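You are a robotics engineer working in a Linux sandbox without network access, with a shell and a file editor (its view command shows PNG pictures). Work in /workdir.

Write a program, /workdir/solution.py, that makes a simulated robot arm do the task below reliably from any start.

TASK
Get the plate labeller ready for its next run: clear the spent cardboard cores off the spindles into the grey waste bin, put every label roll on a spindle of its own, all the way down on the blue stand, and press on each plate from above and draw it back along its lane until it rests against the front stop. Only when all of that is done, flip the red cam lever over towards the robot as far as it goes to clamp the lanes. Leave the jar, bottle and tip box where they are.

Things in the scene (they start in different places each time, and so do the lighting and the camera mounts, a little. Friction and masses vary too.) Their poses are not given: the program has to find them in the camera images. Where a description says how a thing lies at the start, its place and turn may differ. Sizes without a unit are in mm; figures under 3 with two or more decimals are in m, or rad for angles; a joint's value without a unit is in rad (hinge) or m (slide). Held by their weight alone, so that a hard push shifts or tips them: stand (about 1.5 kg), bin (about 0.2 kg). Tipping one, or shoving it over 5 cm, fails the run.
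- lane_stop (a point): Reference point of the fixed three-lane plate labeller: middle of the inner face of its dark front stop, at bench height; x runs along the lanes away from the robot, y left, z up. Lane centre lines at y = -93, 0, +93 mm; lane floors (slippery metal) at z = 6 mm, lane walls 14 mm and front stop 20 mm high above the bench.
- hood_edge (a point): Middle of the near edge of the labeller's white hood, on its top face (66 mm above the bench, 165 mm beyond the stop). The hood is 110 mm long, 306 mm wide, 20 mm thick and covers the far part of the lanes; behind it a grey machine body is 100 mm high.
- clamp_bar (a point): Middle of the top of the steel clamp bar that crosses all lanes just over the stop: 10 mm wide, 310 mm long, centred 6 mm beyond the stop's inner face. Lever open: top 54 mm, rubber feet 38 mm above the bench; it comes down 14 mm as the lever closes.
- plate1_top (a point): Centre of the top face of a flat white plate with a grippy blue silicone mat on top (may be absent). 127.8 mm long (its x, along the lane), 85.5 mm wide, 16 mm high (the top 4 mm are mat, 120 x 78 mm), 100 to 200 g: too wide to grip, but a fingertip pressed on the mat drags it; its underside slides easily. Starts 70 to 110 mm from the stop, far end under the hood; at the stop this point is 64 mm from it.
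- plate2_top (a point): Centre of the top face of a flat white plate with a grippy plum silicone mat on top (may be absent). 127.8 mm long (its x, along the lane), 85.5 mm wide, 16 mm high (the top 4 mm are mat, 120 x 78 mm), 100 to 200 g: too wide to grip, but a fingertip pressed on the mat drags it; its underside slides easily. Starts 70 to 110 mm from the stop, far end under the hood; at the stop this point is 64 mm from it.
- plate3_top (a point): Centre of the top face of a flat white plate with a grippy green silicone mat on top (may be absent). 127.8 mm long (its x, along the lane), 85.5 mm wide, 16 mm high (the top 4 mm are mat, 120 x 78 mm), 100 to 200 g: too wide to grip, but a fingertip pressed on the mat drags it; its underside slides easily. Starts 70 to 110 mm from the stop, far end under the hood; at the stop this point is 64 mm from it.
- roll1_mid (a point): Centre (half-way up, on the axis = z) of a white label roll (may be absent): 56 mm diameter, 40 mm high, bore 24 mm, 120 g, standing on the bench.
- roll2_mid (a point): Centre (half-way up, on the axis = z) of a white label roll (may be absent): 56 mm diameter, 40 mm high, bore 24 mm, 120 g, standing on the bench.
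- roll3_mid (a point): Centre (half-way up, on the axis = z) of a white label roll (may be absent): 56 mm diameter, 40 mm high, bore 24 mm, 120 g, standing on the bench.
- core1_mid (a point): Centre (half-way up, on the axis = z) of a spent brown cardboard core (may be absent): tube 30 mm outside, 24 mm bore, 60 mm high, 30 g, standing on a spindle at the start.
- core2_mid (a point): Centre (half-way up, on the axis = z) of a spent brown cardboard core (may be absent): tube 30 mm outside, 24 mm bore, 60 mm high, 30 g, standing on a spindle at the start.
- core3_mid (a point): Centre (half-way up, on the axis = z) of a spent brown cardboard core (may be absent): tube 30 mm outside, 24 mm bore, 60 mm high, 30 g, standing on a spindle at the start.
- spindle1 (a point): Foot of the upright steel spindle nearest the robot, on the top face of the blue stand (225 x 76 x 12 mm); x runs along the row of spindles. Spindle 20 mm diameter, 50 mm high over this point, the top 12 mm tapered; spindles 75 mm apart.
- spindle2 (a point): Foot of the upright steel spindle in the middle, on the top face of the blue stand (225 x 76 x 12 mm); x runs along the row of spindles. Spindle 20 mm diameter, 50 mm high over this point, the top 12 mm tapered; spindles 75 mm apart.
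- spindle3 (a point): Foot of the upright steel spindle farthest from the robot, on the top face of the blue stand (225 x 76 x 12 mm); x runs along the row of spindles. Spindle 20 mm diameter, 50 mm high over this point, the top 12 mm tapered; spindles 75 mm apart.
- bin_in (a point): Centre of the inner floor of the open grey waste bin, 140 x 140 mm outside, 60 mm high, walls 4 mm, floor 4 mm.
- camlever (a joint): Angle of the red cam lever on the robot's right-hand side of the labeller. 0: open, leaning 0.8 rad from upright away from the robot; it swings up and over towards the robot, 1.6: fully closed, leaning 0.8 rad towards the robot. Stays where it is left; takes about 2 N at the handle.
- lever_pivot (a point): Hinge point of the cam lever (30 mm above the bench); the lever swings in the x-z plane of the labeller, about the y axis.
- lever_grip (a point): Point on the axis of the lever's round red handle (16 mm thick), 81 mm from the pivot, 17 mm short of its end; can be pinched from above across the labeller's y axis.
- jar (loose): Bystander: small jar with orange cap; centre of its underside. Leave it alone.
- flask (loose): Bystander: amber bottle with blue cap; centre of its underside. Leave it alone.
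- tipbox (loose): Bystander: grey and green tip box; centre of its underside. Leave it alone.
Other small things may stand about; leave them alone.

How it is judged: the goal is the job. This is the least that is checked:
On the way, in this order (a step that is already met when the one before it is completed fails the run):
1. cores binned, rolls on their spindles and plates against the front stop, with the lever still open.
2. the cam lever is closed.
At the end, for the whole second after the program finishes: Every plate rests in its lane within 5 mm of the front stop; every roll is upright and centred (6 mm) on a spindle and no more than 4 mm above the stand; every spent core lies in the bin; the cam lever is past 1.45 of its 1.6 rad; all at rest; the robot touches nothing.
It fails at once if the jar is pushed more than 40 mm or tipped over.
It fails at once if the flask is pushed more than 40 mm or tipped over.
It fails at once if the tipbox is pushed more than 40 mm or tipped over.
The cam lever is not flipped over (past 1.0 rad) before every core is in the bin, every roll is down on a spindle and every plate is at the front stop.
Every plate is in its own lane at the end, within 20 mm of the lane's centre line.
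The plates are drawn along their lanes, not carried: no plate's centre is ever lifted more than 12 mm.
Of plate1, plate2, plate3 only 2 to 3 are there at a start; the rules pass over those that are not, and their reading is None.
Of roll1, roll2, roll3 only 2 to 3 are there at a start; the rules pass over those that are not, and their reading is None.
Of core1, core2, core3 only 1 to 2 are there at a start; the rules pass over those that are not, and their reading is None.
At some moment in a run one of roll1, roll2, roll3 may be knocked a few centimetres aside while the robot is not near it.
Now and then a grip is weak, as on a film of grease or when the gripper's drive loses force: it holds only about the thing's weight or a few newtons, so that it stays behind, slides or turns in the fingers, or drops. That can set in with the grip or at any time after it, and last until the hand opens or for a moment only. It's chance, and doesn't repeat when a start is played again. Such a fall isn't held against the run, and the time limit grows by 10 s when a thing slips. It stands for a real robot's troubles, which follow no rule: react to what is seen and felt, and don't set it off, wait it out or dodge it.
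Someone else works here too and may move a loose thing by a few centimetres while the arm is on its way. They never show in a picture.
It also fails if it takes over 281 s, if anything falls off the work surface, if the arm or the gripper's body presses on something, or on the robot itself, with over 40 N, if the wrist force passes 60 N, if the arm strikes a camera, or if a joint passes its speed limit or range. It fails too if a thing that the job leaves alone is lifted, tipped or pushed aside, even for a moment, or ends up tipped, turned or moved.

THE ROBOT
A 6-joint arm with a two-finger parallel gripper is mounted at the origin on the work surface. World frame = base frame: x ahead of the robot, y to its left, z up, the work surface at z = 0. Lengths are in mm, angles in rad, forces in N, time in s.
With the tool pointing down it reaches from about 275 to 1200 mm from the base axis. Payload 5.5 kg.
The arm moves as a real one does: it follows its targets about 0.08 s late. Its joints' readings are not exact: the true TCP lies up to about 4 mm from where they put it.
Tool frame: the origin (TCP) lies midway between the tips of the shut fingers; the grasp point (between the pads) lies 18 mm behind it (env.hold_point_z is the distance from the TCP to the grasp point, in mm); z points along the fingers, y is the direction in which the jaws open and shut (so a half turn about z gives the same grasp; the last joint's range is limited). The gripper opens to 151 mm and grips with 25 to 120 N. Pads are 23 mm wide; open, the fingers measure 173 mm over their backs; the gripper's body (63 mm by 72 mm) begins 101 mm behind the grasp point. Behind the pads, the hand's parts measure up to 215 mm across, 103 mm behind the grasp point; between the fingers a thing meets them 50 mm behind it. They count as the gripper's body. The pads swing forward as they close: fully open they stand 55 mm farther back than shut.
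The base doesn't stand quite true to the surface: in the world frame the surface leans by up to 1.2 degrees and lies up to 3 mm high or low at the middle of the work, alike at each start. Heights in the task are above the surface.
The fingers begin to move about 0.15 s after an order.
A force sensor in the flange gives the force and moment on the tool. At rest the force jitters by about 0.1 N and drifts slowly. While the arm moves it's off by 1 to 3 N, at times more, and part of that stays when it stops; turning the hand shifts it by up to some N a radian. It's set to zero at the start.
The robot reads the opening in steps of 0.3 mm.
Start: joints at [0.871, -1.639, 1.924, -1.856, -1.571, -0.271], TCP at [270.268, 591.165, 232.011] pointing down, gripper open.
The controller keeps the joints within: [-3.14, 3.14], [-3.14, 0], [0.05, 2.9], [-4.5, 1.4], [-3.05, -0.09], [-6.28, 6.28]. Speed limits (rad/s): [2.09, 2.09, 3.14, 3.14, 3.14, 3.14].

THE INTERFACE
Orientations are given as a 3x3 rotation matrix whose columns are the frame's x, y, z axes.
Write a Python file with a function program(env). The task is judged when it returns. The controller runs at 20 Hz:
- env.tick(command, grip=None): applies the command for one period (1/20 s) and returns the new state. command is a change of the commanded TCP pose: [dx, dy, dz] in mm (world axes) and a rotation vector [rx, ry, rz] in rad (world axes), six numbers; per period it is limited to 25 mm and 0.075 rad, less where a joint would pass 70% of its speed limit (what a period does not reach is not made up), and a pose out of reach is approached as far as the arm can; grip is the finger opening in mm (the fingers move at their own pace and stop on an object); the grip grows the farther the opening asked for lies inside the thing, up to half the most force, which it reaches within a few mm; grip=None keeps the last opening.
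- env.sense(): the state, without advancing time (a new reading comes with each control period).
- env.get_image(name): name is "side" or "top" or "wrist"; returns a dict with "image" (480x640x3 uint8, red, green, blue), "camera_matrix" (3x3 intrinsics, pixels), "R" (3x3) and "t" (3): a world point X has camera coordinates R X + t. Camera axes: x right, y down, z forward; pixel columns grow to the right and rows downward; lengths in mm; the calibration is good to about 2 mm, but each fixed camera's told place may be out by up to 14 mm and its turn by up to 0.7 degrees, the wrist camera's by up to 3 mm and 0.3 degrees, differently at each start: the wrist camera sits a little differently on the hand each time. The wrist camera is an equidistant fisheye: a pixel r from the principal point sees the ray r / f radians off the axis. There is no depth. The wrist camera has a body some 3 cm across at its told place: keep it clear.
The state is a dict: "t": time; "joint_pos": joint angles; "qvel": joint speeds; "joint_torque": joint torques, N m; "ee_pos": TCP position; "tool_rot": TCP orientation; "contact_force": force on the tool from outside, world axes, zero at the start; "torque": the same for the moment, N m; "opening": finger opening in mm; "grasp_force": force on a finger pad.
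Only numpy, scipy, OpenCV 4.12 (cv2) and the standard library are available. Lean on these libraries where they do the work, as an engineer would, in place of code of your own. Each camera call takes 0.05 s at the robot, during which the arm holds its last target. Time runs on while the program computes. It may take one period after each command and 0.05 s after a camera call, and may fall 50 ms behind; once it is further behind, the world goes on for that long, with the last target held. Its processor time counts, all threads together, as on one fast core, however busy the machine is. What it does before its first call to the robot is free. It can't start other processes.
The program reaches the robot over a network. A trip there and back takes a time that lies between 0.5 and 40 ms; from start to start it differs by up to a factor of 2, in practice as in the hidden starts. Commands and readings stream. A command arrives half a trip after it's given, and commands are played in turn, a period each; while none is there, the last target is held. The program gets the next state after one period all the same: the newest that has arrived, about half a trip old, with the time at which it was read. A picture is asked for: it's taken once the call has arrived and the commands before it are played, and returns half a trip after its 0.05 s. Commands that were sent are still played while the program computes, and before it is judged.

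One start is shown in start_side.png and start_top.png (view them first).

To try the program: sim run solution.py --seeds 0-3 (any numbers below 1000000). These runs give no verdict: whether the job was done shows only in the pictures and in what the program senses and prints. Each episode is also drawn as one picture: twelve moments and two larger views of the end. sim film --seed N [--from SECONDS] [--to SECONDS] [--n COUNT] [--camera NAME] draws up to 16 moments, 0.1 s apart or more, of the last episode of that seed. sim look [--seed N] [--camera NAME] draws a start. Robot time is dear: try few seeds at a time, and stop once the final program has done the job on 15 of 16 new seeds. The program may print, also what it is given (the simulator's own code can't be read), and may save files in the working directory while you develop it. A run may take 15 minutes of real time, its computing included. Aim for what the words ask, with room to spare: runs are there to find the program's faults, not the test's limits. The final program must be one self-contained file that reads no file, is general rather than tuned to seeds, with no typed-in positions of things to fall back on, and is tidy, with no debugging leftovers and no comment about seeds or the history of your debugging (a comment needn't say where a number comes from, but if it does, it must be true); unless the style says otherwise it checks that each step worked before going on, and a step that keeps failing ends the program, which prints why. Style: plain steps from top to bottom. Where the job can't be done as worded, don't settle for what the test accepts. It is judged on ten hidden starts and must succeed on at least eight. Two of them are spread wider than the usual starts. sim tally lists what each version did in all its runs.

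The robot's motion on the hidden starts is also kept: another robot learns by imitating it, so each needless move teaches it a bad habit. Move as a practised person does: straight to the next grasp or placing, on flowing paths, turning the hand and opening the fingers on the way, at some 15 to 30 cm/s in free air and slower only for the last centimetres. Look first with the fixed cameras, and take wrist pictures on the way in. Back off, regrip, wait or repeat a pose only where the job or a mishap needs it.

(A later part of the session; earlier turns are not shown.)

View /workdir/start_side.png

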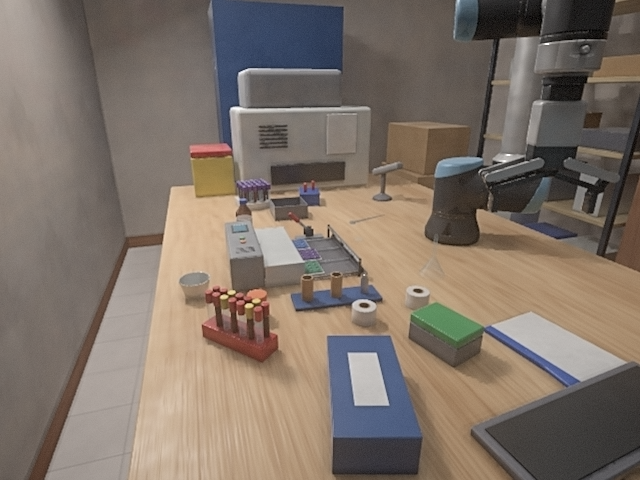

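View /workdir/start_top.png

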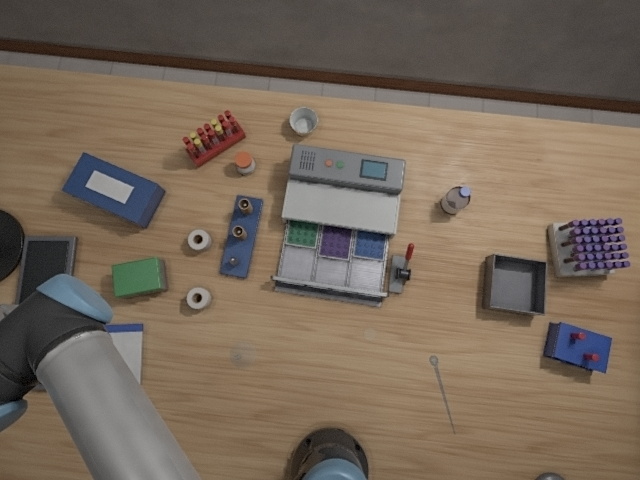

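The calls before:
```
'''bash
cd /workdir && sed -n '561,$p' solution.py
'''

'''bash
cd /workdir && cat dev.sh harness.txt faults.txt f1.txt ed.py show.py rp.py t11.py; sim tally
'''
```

```text
        cells = np.rint((points - self.area[0, 0])[..., :2] / 4).astype(int).clip(0, np.array(self.bystanders.shape) - 1)
        return self.bystanders[cells[..., 0], cells[..., 1]] - 4

    def distances(self, points, without=None):
        """How far each point is from each thing, seen from above, and how high those things are."""
        blocks = np.array(self.blocks(without))
        distances = np.concatenate([beyond_blocks(points, blocks), self.from_bystanders(points)[..., None]], axis=-1)
        return distances, np.r_[blocks[:, -1], BYSTANDER_TOP]

    def safe_height(self, start, goal):
        """Height that clears whatever stands along a straight way."""
        distances, tops = self.distances(np.linspace(start, goal, 60))
        return tops[distances.min(axis=0) < 45].max(initial=BIN_RIM) + 25

    def best_pose(self, choices, without=None, enough=10.0):
        """The first choice of (TCP, rotation, opening) that leaves the hand enough room, or else the roomiest."""
        hands = np.array([tcp + rot.apply(hand_points(opening)) for tcp, rot, opening in choices])
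        distances, tops = self.distances(hands, without)
        low = hands[..., 2:] - bench(choices[0][0])[2] < tops + 2
        room = np.where(low, distances, enough).min(axis=(1, 2)).clip(None, enough)
        if room.max() < -4:
            raise Failed(f"there is no room for the hand at {choices[0][0].round()}")
        return choices[room.argmax()]

    # ---- what the pictures show

    def see_stand(self, view):
        points = grid(180, 120, 4.0, STAND_TOP) + self.stand[:3]
        _, middle, yaw = find_box(blue(view.colours(points)), points, 112, 38, self.stand[3] + np.array([-0.2, 0, 0.2]))
        stayed = fit_on_bench(view, STAND_OUTLINE, self.stand, 5, 5)
        moved = fit_on_bench(view, STAND_OUTLINE, np.r_[middle, yaw], 5, 14)
        self.stand, share = moved if moved[1] > stayed[1] + 0.05 else stayed
        if share < 0.25:
            raise Failed("the stand is not where it was seen")

    def see_bin(self, view):
        points = grid(170, 170, 5.0, 40) + self.bin[:3]
        _, middle, yaw = find_box(grey(view.colours(points)), points, 72, 72, self.bin[3] + np.array([-0.2, 0, 0.2]))
        fits = [fit_on_bench(view, BIN_OUTLINE, guess, wall, 14)    # a wall may mirror the wood and not show
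                for guess in (self.bin, np.r_[middle, yaw]) for wall in (0, BIN_RIM)]
        self.bin, share = max(fits, key=lambda fit: fit[1])
        if share < 0.2:
            raise Failed("the bin is not to be seen")

    def see_labeller(self, view):
        self.labeller, share = fit_on_bench(view, HOOD_OUTLINE, self.labeller, 20, 18)
        if share < 0.35:
            raise Failed("the labeller is not where it was seen")

    def has_core(self, view, index):
        """Whether something brown and wider than the spindle hides the blue stand around its foot."""
        sleeve = np.array([circle(13, z, 1, DARK)[:, :3] for z in (4, 12, 20, 28)])
        around = ratio(view.colours(self.spindle(index) + sleeve), 2, 0).mean()
        stand = np.percentile(ratio(view.colours(at(self.stand, grid(105, 30, 5.0, STAND_TOP))), 2, 0), 60)
        return around + 0.4 < 0.6 * (stand + 0.4)

    def has_roll(self, view, index):
        """Whether a roll's face shows around a spindle, at the height of one that is all the way down."""
        foot = self.spindle(index)
        face = np.array([circle(radius, ROLL_HEIGHT, 1, ON_WOOD)[:, :3] for radius in (18, 21, 24)])
        pose, share = fit_outline(view, ROLL_OUTLINE, np.r_[foot, 0], (5, 5, 0.01, 1e-4), 6)
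        return share > 0.3 and apart(pose, foot) < 9 and white(view.colours(at(pose, face))).mean() > 0.7

    def cores_in_bin(self, view):
        points = at(self.bin, grid(60, 60, 2.0, 30))
        brown = ((unlike_wood(view.colours(points)) < 0.3) & view.shows(points)).astype(np.uint8)
        stats = cv2.connectedComponentsWithStats(cv2.morphologyEx(brown, cv2.MORPH_OPEN, np.ones((5, 5))))[2]
        return sum(1 + (area > 2600) for area in 4 * stats[1:, cv2.CC_STAT_AREA] if area > 400)

    def see_rolls(self, view, points):
        """Update the rolls that stand upright within a grid of points. Returns those seen."""
        feet = []
        on_labeller = beyond_box(within(self.labeller, points) - [130, 0, 0], 160, 160) < 0
        for ring in find_rings(view, points + ROLL_HEIGHT * UP, ~on_labeller):
            guess = np.r_[self.foot(view, ring, ROLL_HEIGHT), 0]
            pose, share = fit_outline(view, ROLL_OUTLINE, guess, (5, 5, 0.2, 1e-4), 5)
            if share > 0.45 and min(apart(pose, self.spindle(index)) for index in range(len(SPINDLES))) > 20:
                feet.append(pose[:3])
        seen = []
        moves = np.array([[min(apart(roll, foot), 90) for roll in self.rolls] for foot in feet]).reshape(len(feet), len(self.rolls))
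        matches = {i: j for i, j in zip(*linear_sum_assignment(moves)) if moves[i, j] < 90}
        for i, foot in enumerate(feet):
            if i not in matches:
                self.rolls.append(foot)
            seen.append(self.rolls[matches.get(i, -1)])
            seen[-1][:] = foot
        return seen

    def unexplained(self, view, plane):
        """Which points of a level grid show neither the bin, a bystander, a spindle nor a known roll."""
        free = view.shows(plane) & (beyond_box(within(self.bin, plane), 66, 66) > 0) & (self.from_bystanders(plane) > 14)
        for known in self.rolls + [self.spindle(index) for index in range(len(SPINDLES))]:
            free &= apart(plane, view.at_height(known + 35 * UP, plane[0, 0, 2])) > 30
        return free

    def match_tube(self, view, points, colour, height, length, width):
        """Score, foot and yaw of the best unexplained patch of a colour at a height."""
        plane = points + height * UP
        allowed = self.unexplained(view, plane) & (beyond_box(plane - plane.mean(axis=(0, 1)), *np.ptp(plane, axis=(0, 1))[:2] / 2) < -38)
        yaws = [0, np.pi / 4] if length == width else np.arange(0, np.pi, np.pi / 16)
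        score, middle, yaw = find_patch(colour(view.colours(plane)), plane, allowed, length / 2, width / 2, yaws)
        return score, self.foot(view, middle, height), yaw

    def see_fallen_roll(self, view, points):
        """Score, foot and axis yaw of the best match for a roll on its side."""
        return self.match_tube(view, points, white, 36, ROLL_HEIGHT, ROLL_WIDTH - 2)

    def see_fallen_core(self, view, points):
        """Score, foot and axis yaw of the best match for a loose core; one on its end has no yaw."""
        bare = beyond_blocks(points, self.floors()).min(axis=-1) > 0

        def brown(rgb):    # on the bench, only what is browner than the wood counts
            tint = brownness(rgb)
            return np.maximum(tint, bare * np.median(np.r_[tint[tint > 0.25], 0.35]))

        def lit(rgb):    # a core lying on the wood is also brighter than the shadow around it
            return brown(rgb) + 0.12 * bare * (1 - unlike_wood(rgb)) * np.log(rgb[..., 1].clip(20) / np.median(rgb[..., 1]))

        lying = self.match_tube(view, points, lit, 18, CORE_HEIGHT, CORE_WIDTH)
        on_end = self.match_tube(view, points, brown, CORE_HEIGHT - 5, CORE_WIDTH, CORE_WIDTH)
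        return lying if lying[0] > 0.8 * on_end[0] else (*on_end[:2], None)

    def new_things(self, view):
        """Places that are darker or browner than in the first top picture, other than by a roll that moved."""
        plane = self.area + 15 * UP
        change = np.log((view.colours(plane) + 8) / (self.first_view.colours(plane) + 8))
        change -= np.median(change, axis=(0, 1))
        changed = ((change[..., 1] < -0.12) | (change[..., 0] - change[..., 2] > 0.1)) & self.unexplained(view, plane)
        for roll in self.rolls + self.first_rolls:
            changed &= apart(plane, roll) > 45
        mask = cv2.morphologyEx(changed.astype(np.uint8), cv2.MORPH_CLOSE, np.ones((5, 5)))
        count, labels = cv2.connectedComponents(cv2.morphologyEx(mask, cv2.MORPH_OPEN, np.ones((4, 4))))
        return [self.foot(view, plane[labels == label].mean(axis=0), 15) for label in range(1, count)]

    def plate_gap(self, view, lane):
        """Distance of a lane's plate from the front stop, or None if the lane is empty."""
        points = grid(64, 30, 0.5, MAT_TOP)[:, ::4] + [84, lane, 0]
        strength = np.percentile(mat_colour(view.colours(at(self.labeller, points))), 60, axis=1)
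        mat = np.percentile(strength, 85)
        if mat < 0.12:
            return None
        xs = points[strength > (mat + 0.04) / 2, 0, 0]
        return xs[0] - 4.1 if xs[-1] > 146 else xs[-1] - 123.7

    def spoke(self, angle):
        """Direction of the lever, from its pivot, at an angle from open."""
        return turned(self.labeller[3]) @ [np.sin(LEVER_LEAN - angle), 0, np.cos(LEVER_LEAN - angle)]

    def lever_angle(self, view):
        """The angle at which the red handle would show where it does."""
        points = at(self.labeller, grid(90, 30, 1.5, 60) + PIVOT)
        count, labels, stats, _ = cv2.connectedComponentsWithStats((red(view.colours(points)) > 0.7).astype(np.uint8))
        if count < 2 or stats[1:, cv2.CC_STAT_AREA].max() < 50:
            raise Failed("the lever's handle is not to be seen")
        seen = view.project(points[labels == 1 + stats[1:, cv2.CC_STAT_AREA].argmax()].mean(axis=0))
        angles = np.arange(0, 1.7, 0.01)
        handles = at(self.labeller, PIVOT) + HANDLE_RADIUS * np.array([self.spoke(angle) for angle in angles])
        return angles[norm(view.project(handles) - seen).argmin()]


# ---------------------------------------------------------------- moves that the steps share

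def go_above(robot, scene, hover, **how):
    """Cross over to a point above a thing, clear of all on the way, and arrive still moving."""
    height = max(scene.safe_height(robot.pos, hover), hover[2] + 30)
    robot.travel(hover, height, arrive=100, **how)


def carry(robot, goal, height, **how):
    """Lift the gripped thing and carry it to the goal. Returns False if it was lost or had to be put back.

    When the grip goes weak the hand stops, so as not to fling the thing, and goes on only if it is still there.
    """
    origin = robot.pos
    if robot.travel(goal, height, until=robot.weak, **how):
        return True
    just_lifted = apart(robot.state["ee_pos"], origin) < 3
    robot.brake()
    if robot.lost():
        return False
    if just_lifted:    # it may have slid, so it is let go a little above where it stood
        robot.lower(level(origin, min(origin[2] + 28, robot.pos[2])), 40, until=robot.lost, speed=120)
        return False
    if robot.travel(goal, robot.pos[2] if apart(robot.pos, goal) < 50 else height, until=robot.lost, **how):
        return True
    robot.brake()
    return False


def search(robot, scene, opening):
    """After a mishap, let go and look: first from the wrist, then from the top with the arm out of the way.

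    Yields each view with the grid of points to search in it.
    """
    print(f"Mishap at {robot.state['t']:.1f} s")
    robot.set_fingers(opening)
    robot.move(level(robot.pos, max(robot.pos[2], scene.ground(robot.pos)[2] + 95)), rot=down(robot.yaw()))
    yield robot.look(), grid(200, 250, 3.0) + bench(robot.pos)
    robot.travel(robot.home, robot.home[2], rot=down(scene.stand[3]))
    yield robot.look_from_top(), scene.area


def pick_fallen(robot, scene, place, see, width, length):
    """Look straight down on a fallen core or roll, a tube of this width and length, and grip it.

    Returns the span that it is held by, or None.
    """
    rot = down(scene.stand[3])
    hover = place - level(rot.apply(robot.camera_pos), -130)
    hover[:2] *= max(1, NEAREST / norm(hover[:2]))
    robot.travel(hover, scene.safe_height(robot.pos, hover), rot=rot)
    score, foot, axis = see(robot.look(), grid(80, 80, 1.5) + place)
    print("fallen", place, score, foot, axis)
    if score <= 0:
        return None
    if axis is None:
        grasps, depth = [(yaw, width) for yaw in np.arange(0, np.pi, np.pi / 6)], length - 24
    else:
        grasps, depth = [(axis, width), (axis + np.pi / 2, length)], width / 2 - 9
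    choices = []
    for higher in (0, 5):
        for yaw, span in grasps:
            rot = down(robot.yaw() + (yaw - robot.yaw() + np.pi / 2) % np.pi - np.pi / 2)
            choices += [(foot + (depth + higher) * UP + rot.apply([slide, 0, 0]), rot, span + 18) for slide in (0, -7, 7, -14, 14)]
    tcp, rot, opening = scene.best_pose(choices, enough=4)
    print("grasp", tcp, opening)
    robot.move(level(tcp, robot.pos[2]), tcp + 70 * UP, rot=rot, opening=opening, arrive=60)
    return opening - 18 if robot.lower(tcp, 60, speed=80, ease=[(35, 25)]) and robot.grip(opening - 18) else None


# ---------------------------------------------------------------- step 1: the cores

def fetch_core(robot, scene):
    """Come down round the next core on its spindle and grip it."""
    index = scene.cores[0]
    opening = CORE_WIDTH + 24

    def hover():
        return scene.spindle(index) + (CORE_HEIGHT + 42) * UP

    if not robot.top_shift.any():    # the first close look at the stand shows how far the top camera is out
        robot.move(hover() + 45 * UP, rot=down(scene.stand[3]), opening=opening, short=100, arrive=150)
        told = scene.stand
        scene.see_stand(robot.look())
        robot.top_shift = level(scene.stand - told, 0)
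        scene.shift(robot.top_shift)
    for _ in range(3):
        if apart(robot.pos, hover()) > 8:
            go_above(robot, scene, hover(), rot=down(scene.stand[3]), opening=opening)
        scene.see_stand(robot.look())
        if apart(robot.pos, hover()) <= 8:
            break
    scene.cores.remove(index)
    grasp = scene.spindle(index) + CORE_HANG * UP
    return robot.lower(grasp, 30, rot=down(scene.stand[3]), speed=150, ease=[(30, 100)]) and robot.grip(CORE_WIDTH)


def bin_core(robot, scene):
    """Carry the gripped core over and let it go inside the bin, beside any that is there already."""
    def place():
        return scene.bin[:3] + turned(robot.yaw()) @ [24 * (-1) ** scene.binned, 0, BIN_RIM + 10]

    height = max(scene.safe_height(robot.pos, scene.bin[:3]), STAND_TOP + 105) + CORE_HANG
    if not carry(robot, place() + 60 * UP, height, arrive=100):
        return False
    scene.see_bin(robot.look())
    if not robot.lower(place(), 30, until=robot.lost, speed=180):
        return False
    opening = robot.state["opening"] + 16
    robot.step(robot.pos, opening=opening)
    scene.see_rolls(robot.look_from_top(), scene.area)    # from here the arm hides none of the stand's side
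    robot.set_fingers(opening)
    return True


def find_core(robot, scene):
    """Where a lost core lies, or None if it turns out to be on a spindle or in the bin."""
    lost_at = robot.pos
    for view, points in search(robot, scene, CORE_WIDTH + 24):
        def in_sight(place, reach):
            return not view.fisheye or apart(view.tcp, place) < reach

        for index in set(range(len(SPINDLES))) - set(scene.cores):
            if in_sight(scene.spindle(index), 40) and scene.has_core(view, index):
                scene.cores.insert(0, index)
                return None
        scene.see_rolls(view, points)
        if view.fisheye:
            score, foot, _ = scene.see_fallen_core(view, points)
            print("core", score, foot)
            if score > 0.05:
                return foot
        elif places := scene.new_things(view):
            print("new", places)
            return min(places, key=lambda place: apart(place, lost_at))
        if in_sight(scene.bin, 130) and scene.cores_in_bin(view) > scene.binned:
            scene.binned += 1
            return None
    raise Failed("a core was dropped and is nowhere to be seen")


def clear_cores(robot, scene):
    fallen = None
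    for _ in range(len(scene.cores) + MISHAPS):
        if fallen is not None:
            held = pick_fallen(robot, scene, fallen, scene.see_fallen_core, CORE_WIDTH, CORE_HEIGHT)
        elif scene.cores:
            held = fetch_core(robot, scene)
        else:
            return
        if held and bin_core(robot, scene):
            scene.binned, fallen = scene.binned + 1, None
        else:
            fallen = find_core(robot, scene)
    raise Failed("the cores keep slipping away")


# ---------------------------------------------------------------- step 2: the rolls

def fetch_roll(robot, scene, roll):
    """Come down round a roll, wherever it now stands, and grip it."""
    def grasp():
        yaws = scene.stand[3] + np.radians(sorted(range(-90, 91, 15), key=abs))
        return scene.best_pose([(scene.ground(roll) + (ROLL_HANG + higher) * UP, down(yaw), ROLL_WIDTH + spare)
                                for higher, spare in ((0, 22), (0, 12), (8, 12)) for yaw in yaws], roll, 8)

    def lined_up():
        return apart(robot.pos, tcp) < 12 and (rot * robot.rot.inv()).magnitude() < 0.3

    tcp, rot, opening = grasp()
    for _ in range(3):
        if not lined_up():
            go_above(robot, scene, tcp + 75 * UP, rot=rot, opening=opening)
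        seen = any(other is roll for other in scene.see_rolls(robot.look(), grid(130, 130, 2.5) + bench(roll)))
        if not seen:
            break
        tcp, rot, opening = grasp()
        if lined_up():
            break
    scene.rolls = [other for other in scene.rolls if other is not roll]
    if not (seen and lined_up()):
        robot.brake()
        return False
    return robot.lower(tcp, 30, rot=rot, opening=opening, speed=150, ease=[(30, 100)]) and robot.grip(ROLL_WIDTH)


def set_roll_down(robot, scene, lean):
    """Take a badly held roll to the free bench before the labeller; leaning the hand stands a lying one up."""
    places = sorted((at(scene.labeller, [x, y, 0]) for x in (-105, -130) for y in range(-180, 121, 60)),
                    key=lambda place: apart(place, robot.pos))
    yaws = [robot.yaw()] if lean == 0 else scene.labeller[3] + np.sign(robot.yaw() + 1e-9) * np.array([np.pi, -np.pi]) / 2
    tcp, rot, _ = scene.best_pose([(bench(place) + 35 * UP, down(yaw) * Rotation.from_rotvec([0, lean, 0]), 80)
                                   for place in places for yaw in yaws], enough=20)
    carry(robot, tcp, scene.safe_height(robot.pos, tcp) + 35, rot=rot, ease=[(25, 40)])


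def held_roll(robot, view):
    """Where the foot of the gripped roll is, from the TCP, or None if it does not hang upright."""
    for slid in (0, 8, 16, 24):
        guess = np.r_[view.tcp - (ROLL_HANG + slid) * UP, robot.yaw()]
        pose, share = fit_outline(view, HELD_ROLL_OUTLINE, guess, (3, 3, 3, 1e-4), 6)
        print("held", pose[:3] - guess[:3], slid, round(share, 2))
        if share > 0.6:
            return level(pose[:3] - view.tcp, min(pose[2] - view.tcp[2], -ROLL_HANG))
    return None


def mount_roll(robot, scene):
    """Carry the gripped roll to the nearest free spindle, lower it to the stand and let go."""
    index = min(set(range(len(SPINDLES))) - set(scene.loaded), key=lambda i: apart(scene.spindle(i), robot.pos))
    above = scene.spindle(index) + 104 * UP
    height = max(scene.safe_height(robot.pos, above) + ROLL_HANG, above[2])
    if not carry(robot, above, height, rot=down(scene.stand[3]), short=60 + height - above[2], arrive=130):
        return False

    view = robot.look()
    scene.see_stand(view)
    hang = held_roll(robot, view)
    if hang is not None:
        threaded = scene.spindle(index) - hang + 30 * UP
        if robot.lower(threaded, 30, until=robot.lost, rot=down(scene.stand[3]), speed=150, ease=[(25, 70)], arrive=60, radius=30):
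            slid = held_roll(robot, robot.look())    # had it slid since, it would meet the stand early and hard
            seat = level(threaded, scene.spindle(index)[2] + 3 - (hang[2] - 22 if slid is None else min(hang[2], slid[2])))
            if not robot.lower(seat, 30, until=robot.lost, speed=70, ease=[(6, 30)]):
                return False
            robot.set_fingers(ROLL_WIDTH + 14)
            scene.loaded.append(index)
            return True
    robot.brake()
    if not robot.lost():
        set_roll_down(robot, scene, 0)
    return False


def find_roll(robot, scene):
    """Find a lost roll on a spindle or upright somewhere else; one that lies on its side is stood up first."""
    count = len(scene.rolls)
    for view, points in search(robot, scene, ROLL_WIDTH + 22):
        for index in set(range(len(SPINDLES))) - set(scene.loaded):
            if scene.has_roll(view, index):
                scene.loaded.append(index)
                return True
        scene.see_rolls(view, points)
        if len(scene.rolls) > count:
            return True
        score, foot, _ = scene.see_fallen_roll(view, points)
        print("roll", score, foot)
        if score > 0.5:
            if span := pick_fallen(robot, scene, foot, scene.see_fallen_roll, ROLL_WIDTH, ROLL_HEIGHT):
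                set_roll_down(robot, scene, 0.95 if span == ROLL_WIDTH else 0)
            return False
    raise Failed("a roll is nowhere to be seen")


def load_rolls(robot, scene):
    found = True
    for _ in range(len(scene.rolls) + MISHAPS):
        if found and not scene.rolls:
            return
        if found:
            roll = min(scene.rolls, key=lambda roll: apart(roll, robot.pos))
            if fetch_roll(robot, scene, roll) and mount_roll(robot, scene):
                continue
        found = find_roll(robot, scene)
    raise Failed("the rolls keep slipping away")


# ---------------------------------------------------------------- step 3: the plates

def draw_plate(robot, scene, lane):
    """Press the shut fingers on a plate's mat, draw it until the front stop is felt, and lift off."""
    gap = scene.gaps[lane]
    inset = min((HOOD_EDGE + 10 - gap) / 2, 42)    # keeps the fingers clear of the hood and, later, of the clamp bar
    spot = bench(at(scene.labeller, [gap + inset, lane, 0])) + MAT_TOP * UP
    if not (robot.lower(spot + 3 * UP, 10, rot=down(scene.labeller[3]), speed=220, ease=[(4, 40)], arrive=CREEP)
            and robot.touch_down(10)):
        raise Failed("the fingers found no plate to press on")
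    print("touch", robot.pos - spot)

    rest = np.median(robot.forces[-8:-3], axis=0)
    along = turned(scene.labeller[3])[:, 0]
    speed, pulls = 0.0, []
    for _ in range(120):
        push = robot.force() - rest
        pulls.append(push @ along)
        if gap < -5 or gap < 1 and len(pulls) > 5 and pulls[-1] > np.median(pulls[-12:]) + 2.5:
            break
        speed = min(speed + 30, 140, 20 + 5 * max(gap, 0)) if push[2] > 5 else speed / 2
        robot.step(robot.pos - along * speed * PERIOD + np.clip(0.015 * (push[2] - 10), -0.2, 1) * UP)
        gap -= speed * PERIOD
    print("end", gap, np.array(pulls[-8:]))
    robot.step(robot.pos)
    robot.move(robot.pos + 20 * UP, arrive=80)


def draw_plates(robot, scene):
    hover = at(scene.labeller, [80, next(iter(scene.gaps)), MAT_TOP + 85])
    robot.travel(hover, hover[2] + 15, rot=down(scene.labeller[3]), opening=0, arrive=120)
    view = robot.look()
    scene.see_labeller(view)
    unchecked = LANES
    for _ in range(len(LANES) + MISHAPS):
        scene.gaps.update({lane: gap for lane in unchecked if (gap := scene.plate_gap(view, lane)) is not None})
        print(scene.gaps)
        waiting = [lane for lane, gap in scene.gaps.items() if gap > 2.5]
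        if not waiting:
            return
        draw_plate(robot, scene, waiting[0])
        view, unchecked = robot.look(), waiting[:1]
    raise Failed("a plate will not come to the front stop")


# ---------------------------------------------------------------- step 4: the lever

def swing_lever(robot, scene, start):
    """Pinch the handle and take it along its arc, yielding to side forces, until the end stop is felt."""
    centre = at(scene.labeller, PIVOT) - 12 * UP    # the handle sits that far up the pads
    if not robot.lower(centre + GRIP_RADIUS * scene.spoke(start), 35, speed=130):
        return
    robot.step(robot.pos, opening=13)
    robot.step(robot.pos)
    rest = robot.force()
    robot.set_fingers(13)

    sideways = turned(scene.labeller[3])[:, 1]
    angle, radius, pulls = start, GRIP_RADIUS, []
    while angle < 1.72:
        push = robot.force() - rest
        pulls.append(push @ scene.spoke(angle - np.pi / 2))
        if pulls[-1] > 22 or angle > 1.5 and pulls[-1] > np.median(pulls[-10:]) + 5:
            break
        angle += min(0.07, 0.015 + 0.4 * (angle - start), max(0.009, 0.3 * (1.56 - angle)))
        radius += 0.015 * push @ scene.spoke(angle)
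        centre = centre + 0.01 * (push @ sideways) * sideways
        robot.step(centre + radius * scene.spoke(angle))
    print("lever", start, angle, radius, np.array(pulls[-8:]))
    robot.set_fingers(34)


def check_ready(view, scene):
    """The lever may only close on a finished job: see from the top that every roll is on its spindle."""
    scene.see_rolls(view, scene.area)
    if scene.rolls or not all(scene.has_roll(view, index) for index in scene.loaded):
        raise Failed("a roll is off its spindle, so the lever stays open")


def close_lever(robot, scene):
    hover = at(scene.labeller, PIVOT + [50, 0, 112])
    robot.travel(hover, hover[2] + 10, opening=36, arrive=40)
    angle = scene.lever_angle(robot.look())
    check_ready(robot.look_from_top(), scene)
    for _ in range(MISHAPS):
        swing_lever(robot, scene, angle)
        robot.move(level(robot.pos, hover[2]))
        angle = scene.lever_angle(robot.look())
        print("angle", angle)
        if angle > 1.52:
            return
    raise Failed("the lever will not close")


def program(env):
    robot = Robot(env)
    try:
        robot.calibrate_wrist_camera()
        scene = Scene(robot.look_from_top())
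        clear_cores(robot, scene)
        load_rolls(robot, scene)
        draw_plates(robot, scene)
        close_lever(robot, scene)
        print("Done: cores binned, rolls loaded, plates at the stop, lever closed")
    except Failed as why:
        robot.brake()
        print("Stopped:", why)
```

```text
#!/bin/bash
cd /workdir; cat solution.py harness.txt $2 > dev.py; sim run dev.py --seeds $1


# ---- development harness
import pickle as _pk, time as _tm, traceback as _tb, sys as _sys
_program = program
np.set_printoptions(precision=1, suppress=True, linewidth=160)
class _Env:
    def __init__(s, env):
        s.env, s.log, s.shots, s.hold_point_z = env, [], [], env.hold_point_z
    def who(s):
        f = _sys._getframe(2); n = []
        while f and f.f_code.co_name != 'program':
            n.append(f.f_code.co_name); f = f.f_back
        return '/'.join(n[::-1])
    def sense(s): return s.env.sense()
    def tick(s, c, g=None):
        w = s.who()
        c, g = FAULT(s, w, c, g)
        st = s.env.tick(c, g); s.log.append((w, np.array(c), g, st)); return st
    def get_image(s, n):
        r = s.env.get_image(n); s.shots.append((s.who(), n, r, s.env.sense())); return r
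def FAULT(s, w, c, g): return c, g
def program(env):
    e = _Env(env)
    try: _program(e)
    except Exception: print(_tb.format_exc()[-900:])
    finally:
        name = f'/workdir/data/run_{_tm.time_ns()}.pkl'
        _pk.dump((e.log, e.shots), open(name, 'wb'))
_n = {}
def FAULT(s, w, c, g):
    """Open the fingers for a moment, once for each trigger, to force a drop."""
    st = s.log[-1][3] if s.log else None
    if g is not None: _n['g'] = g
    if _n.get('left', 0) > 0:
        _n['left'] -= 1
        return c, (_n['g'] if _n['left'] == 0 else None)
    for i, (name, test) in enumerate(TRIGGERS):
        if i not in _n and name in w and st['grasp_force'] > 30 and test(st['ee_pos'], st['t']):
            _n[i] = 1; _n['left'] = 2; print('INJECT', name, round(st['t'], 1), st['ee_pos'])
            return c, st['opening'] + 9
    return c, g
TRIGGERS = [('bin_core/carry', lambda p, t: p[1] < -30), ('mount_roll/carry', lambda p, t: -100 < p[1] < 0), ('mount_roll/carry', lambda p, t: 200 < p[1] < 330 and p[2] > 100)]
class Ed:
    def __enter__(s): s.s=open('/workdir/solution.py').read(); return s
    def __call__(s,a,b):
        assert s.s.count(a)==1,(s.s.count(a),a)
        s.s=s.s.replace(a,b)
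    def __exit__(s,t,*a):
        if t is None: open('/workdir/solution.py','w').write(s.s)
import pickle,glob,sys,cv2,numpy as np
np.set_printoptions(precision=1,suppress=True,linewidth=170)
def load(k=-1): return pickle.load(open(sorted(glob.glob('/workdir/data/run_*'))[k],'rb'))
def sheet(shots,name='m1.png',cols=4,sc=.75):
    ims=[]
    for i,(w,n,c,s) in enumerate(shots):
        im=cv2.resize(c['image'][:,:,::-1],None,fx=sc,fy=sc,interpolation=cv2.INTER_AREA);cv2.putText(im,f"{s['t']:.1f} {w[-50:]}",(3,14),0,.45,(0,0,255),1);ims.append(im)
    while len(ims)%cols: ims.append(ims[0]*0)
    cv2.imwrite(name,np.vstack([np.hstack(ims[i:i+cols]) for i in range(0,len(ims),cols)]))
if __name__=='__main__':
    log,shots=load(int(sys.argv[1]));a,b=map(float,sys.argv[2:4]);st=int(sys.argv[4]) if len(sys.argv)>4 else 1
    for w,c,g,s in log[::st]:
        if a<=s['t']<=b: print(f"{s['t']:.2f}",'/'.join(w.split('/')[1:-1])[-34:],c[:3],s['ee_pos'],s['contact_force'],f"{s['opening']:.1f} {s['grasp_force']:.0f}")
    sheet([x for x in shots if a<=x[3]['t']<=b] or shots[:1])
from solution import *
from show import load,sheet
np.set_printoptions(precision=2,suppress=True,linewidth=170)
class Fake:
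    def __init__(s,shots): s.shots=shots;s.k=0
    def sense(s): return s.shots[0][3]
    def get_image(s,n): return s.shots[s.k][2]
def start(k=-1):
    log,shots=load(k);e=Fake(shots);r=Robot(e);r.calibrate_wrist_camera();e.k=1;sc=Scene(r.look_from_top())
    def view(i):
        e.k=i;return r.look() if shots[i][1]=='wrist' else r.look_from_top()
    told=sc.stand;sc.see_stand(view(2));r.top_shift=sc.stand[:3]-told[:3];sc.shift(r.top_shift)
    return log,shots,r,sc,view
def yaw_of(r,v):
    x=(Rotation.from_matrix(v.axes).inv()*r.camera_rot).apply([1,0,0]);return np.arctan2(x[1],x[0])
def crop(v,P,c,h=60,k=4):
    im=cv2.resize(v.image.astype('u1'),None,fx=k,fy=k,interpolation=cv2.INTER_CUBIC)
    for u in v.project(P).reshape(-1,2): cv2.circle(im,tuple((u*k+k/2-.5).astype(int).tolist()),1,(255,0,0),-1)
    x,y=v.project(c).astype(int).clip(h,[640-h,480-h]);return im[(y-h)*k:(y+h)*k,(x-h)*k:(x+h)*k,::-1]
from rp import *
import glob
n=len(glob.glob('data/run_*'))
for k in range(n):
    if len(load(k)[1])<8: continue
    log,shots,r,sc,view=start(k);o=[]
    for i,s in enumerate(shots):
        if s[0].endswith('mount_roll/look') and s[3]['grasp_force']>30:
            v=view(i);g=np.r_[v.tcp-8*UP,yaw_of(r,v)];p,sh=fit_outline(v,HELD_ROLL_OUTLINE,g,(3,3,3,1e-4),6);o.append(f'{(p-g)[:3].round(1)}{sh:.2f}')
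    print(k,*o[:6])
versions 1-3: 4 runs
version 4, dev.py: 1 runs, on seeds 1; peak wrist force 15 N, highest fall 21 mm, largest shift of a thing to be left alone 0 mm
version 5, dev.py: 1 runs, on seeds 1; peak wrist force 9 N, highest fall 0 mm, largest shift of a thing to be left alone 0 mm
version 6, dev.py: 1 runs, on seeds 1; peak wrist force 16 N, highest fall 21 mm, largest shift of a thing to be left alone 0 mm
version 7, dev.py: 1 runs, on seeds 1; peak wrist force 63 N, highest fall 21 mm, largest shift of a thing to be left alone 0 mm
version 8, dev.py: 1 runs, on seeds 1; peak wrist force 44 N, highest fall 21 mm, largest shift of a thing to be left alone 0 mm
version 9, dev.py: 2 runs, on seeds 2-3; peak wrist force 49 N, highest fall 21 mm, largest shift of a thing to be left alone 0 mm
version 10, probe2.py: 2 runs, on seeds 2-3; peak wrist force 2 N, highest fall 0 mm, largest shift of a thing to be left alone 0 mm
version 11, probe2.py: 2 runs, on seeds 2-3; peak wrist force 42 N, highest fall 0 mm, largest shift of a thing to be left alone 0 mm
version 12, probe2.py: 2 runs, on seeds 3-4; peak wrist force 54 N, highest fall 0 mm, largest shift of a thing to be left alone 0 mm
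version 13, dev.py: 2 runs, on seeds 2-3; peak wrist force 22 N, highest fall 21 mm, largest shift of a thing to be left alone 0 mm
version 14, dev.py: 3 runs, on seeds 5-7; peak wrist force 9 N, highest fall 108 mm, largest shift of a thing to be left alone 0 mm
version 15, dev.py: 3 runs, on seeds 5-7; peak wrist force 24 N, highest fall 118 mm, largest shift of a thing to be left alone 0 mm
The program as it stands hasn't run.
```

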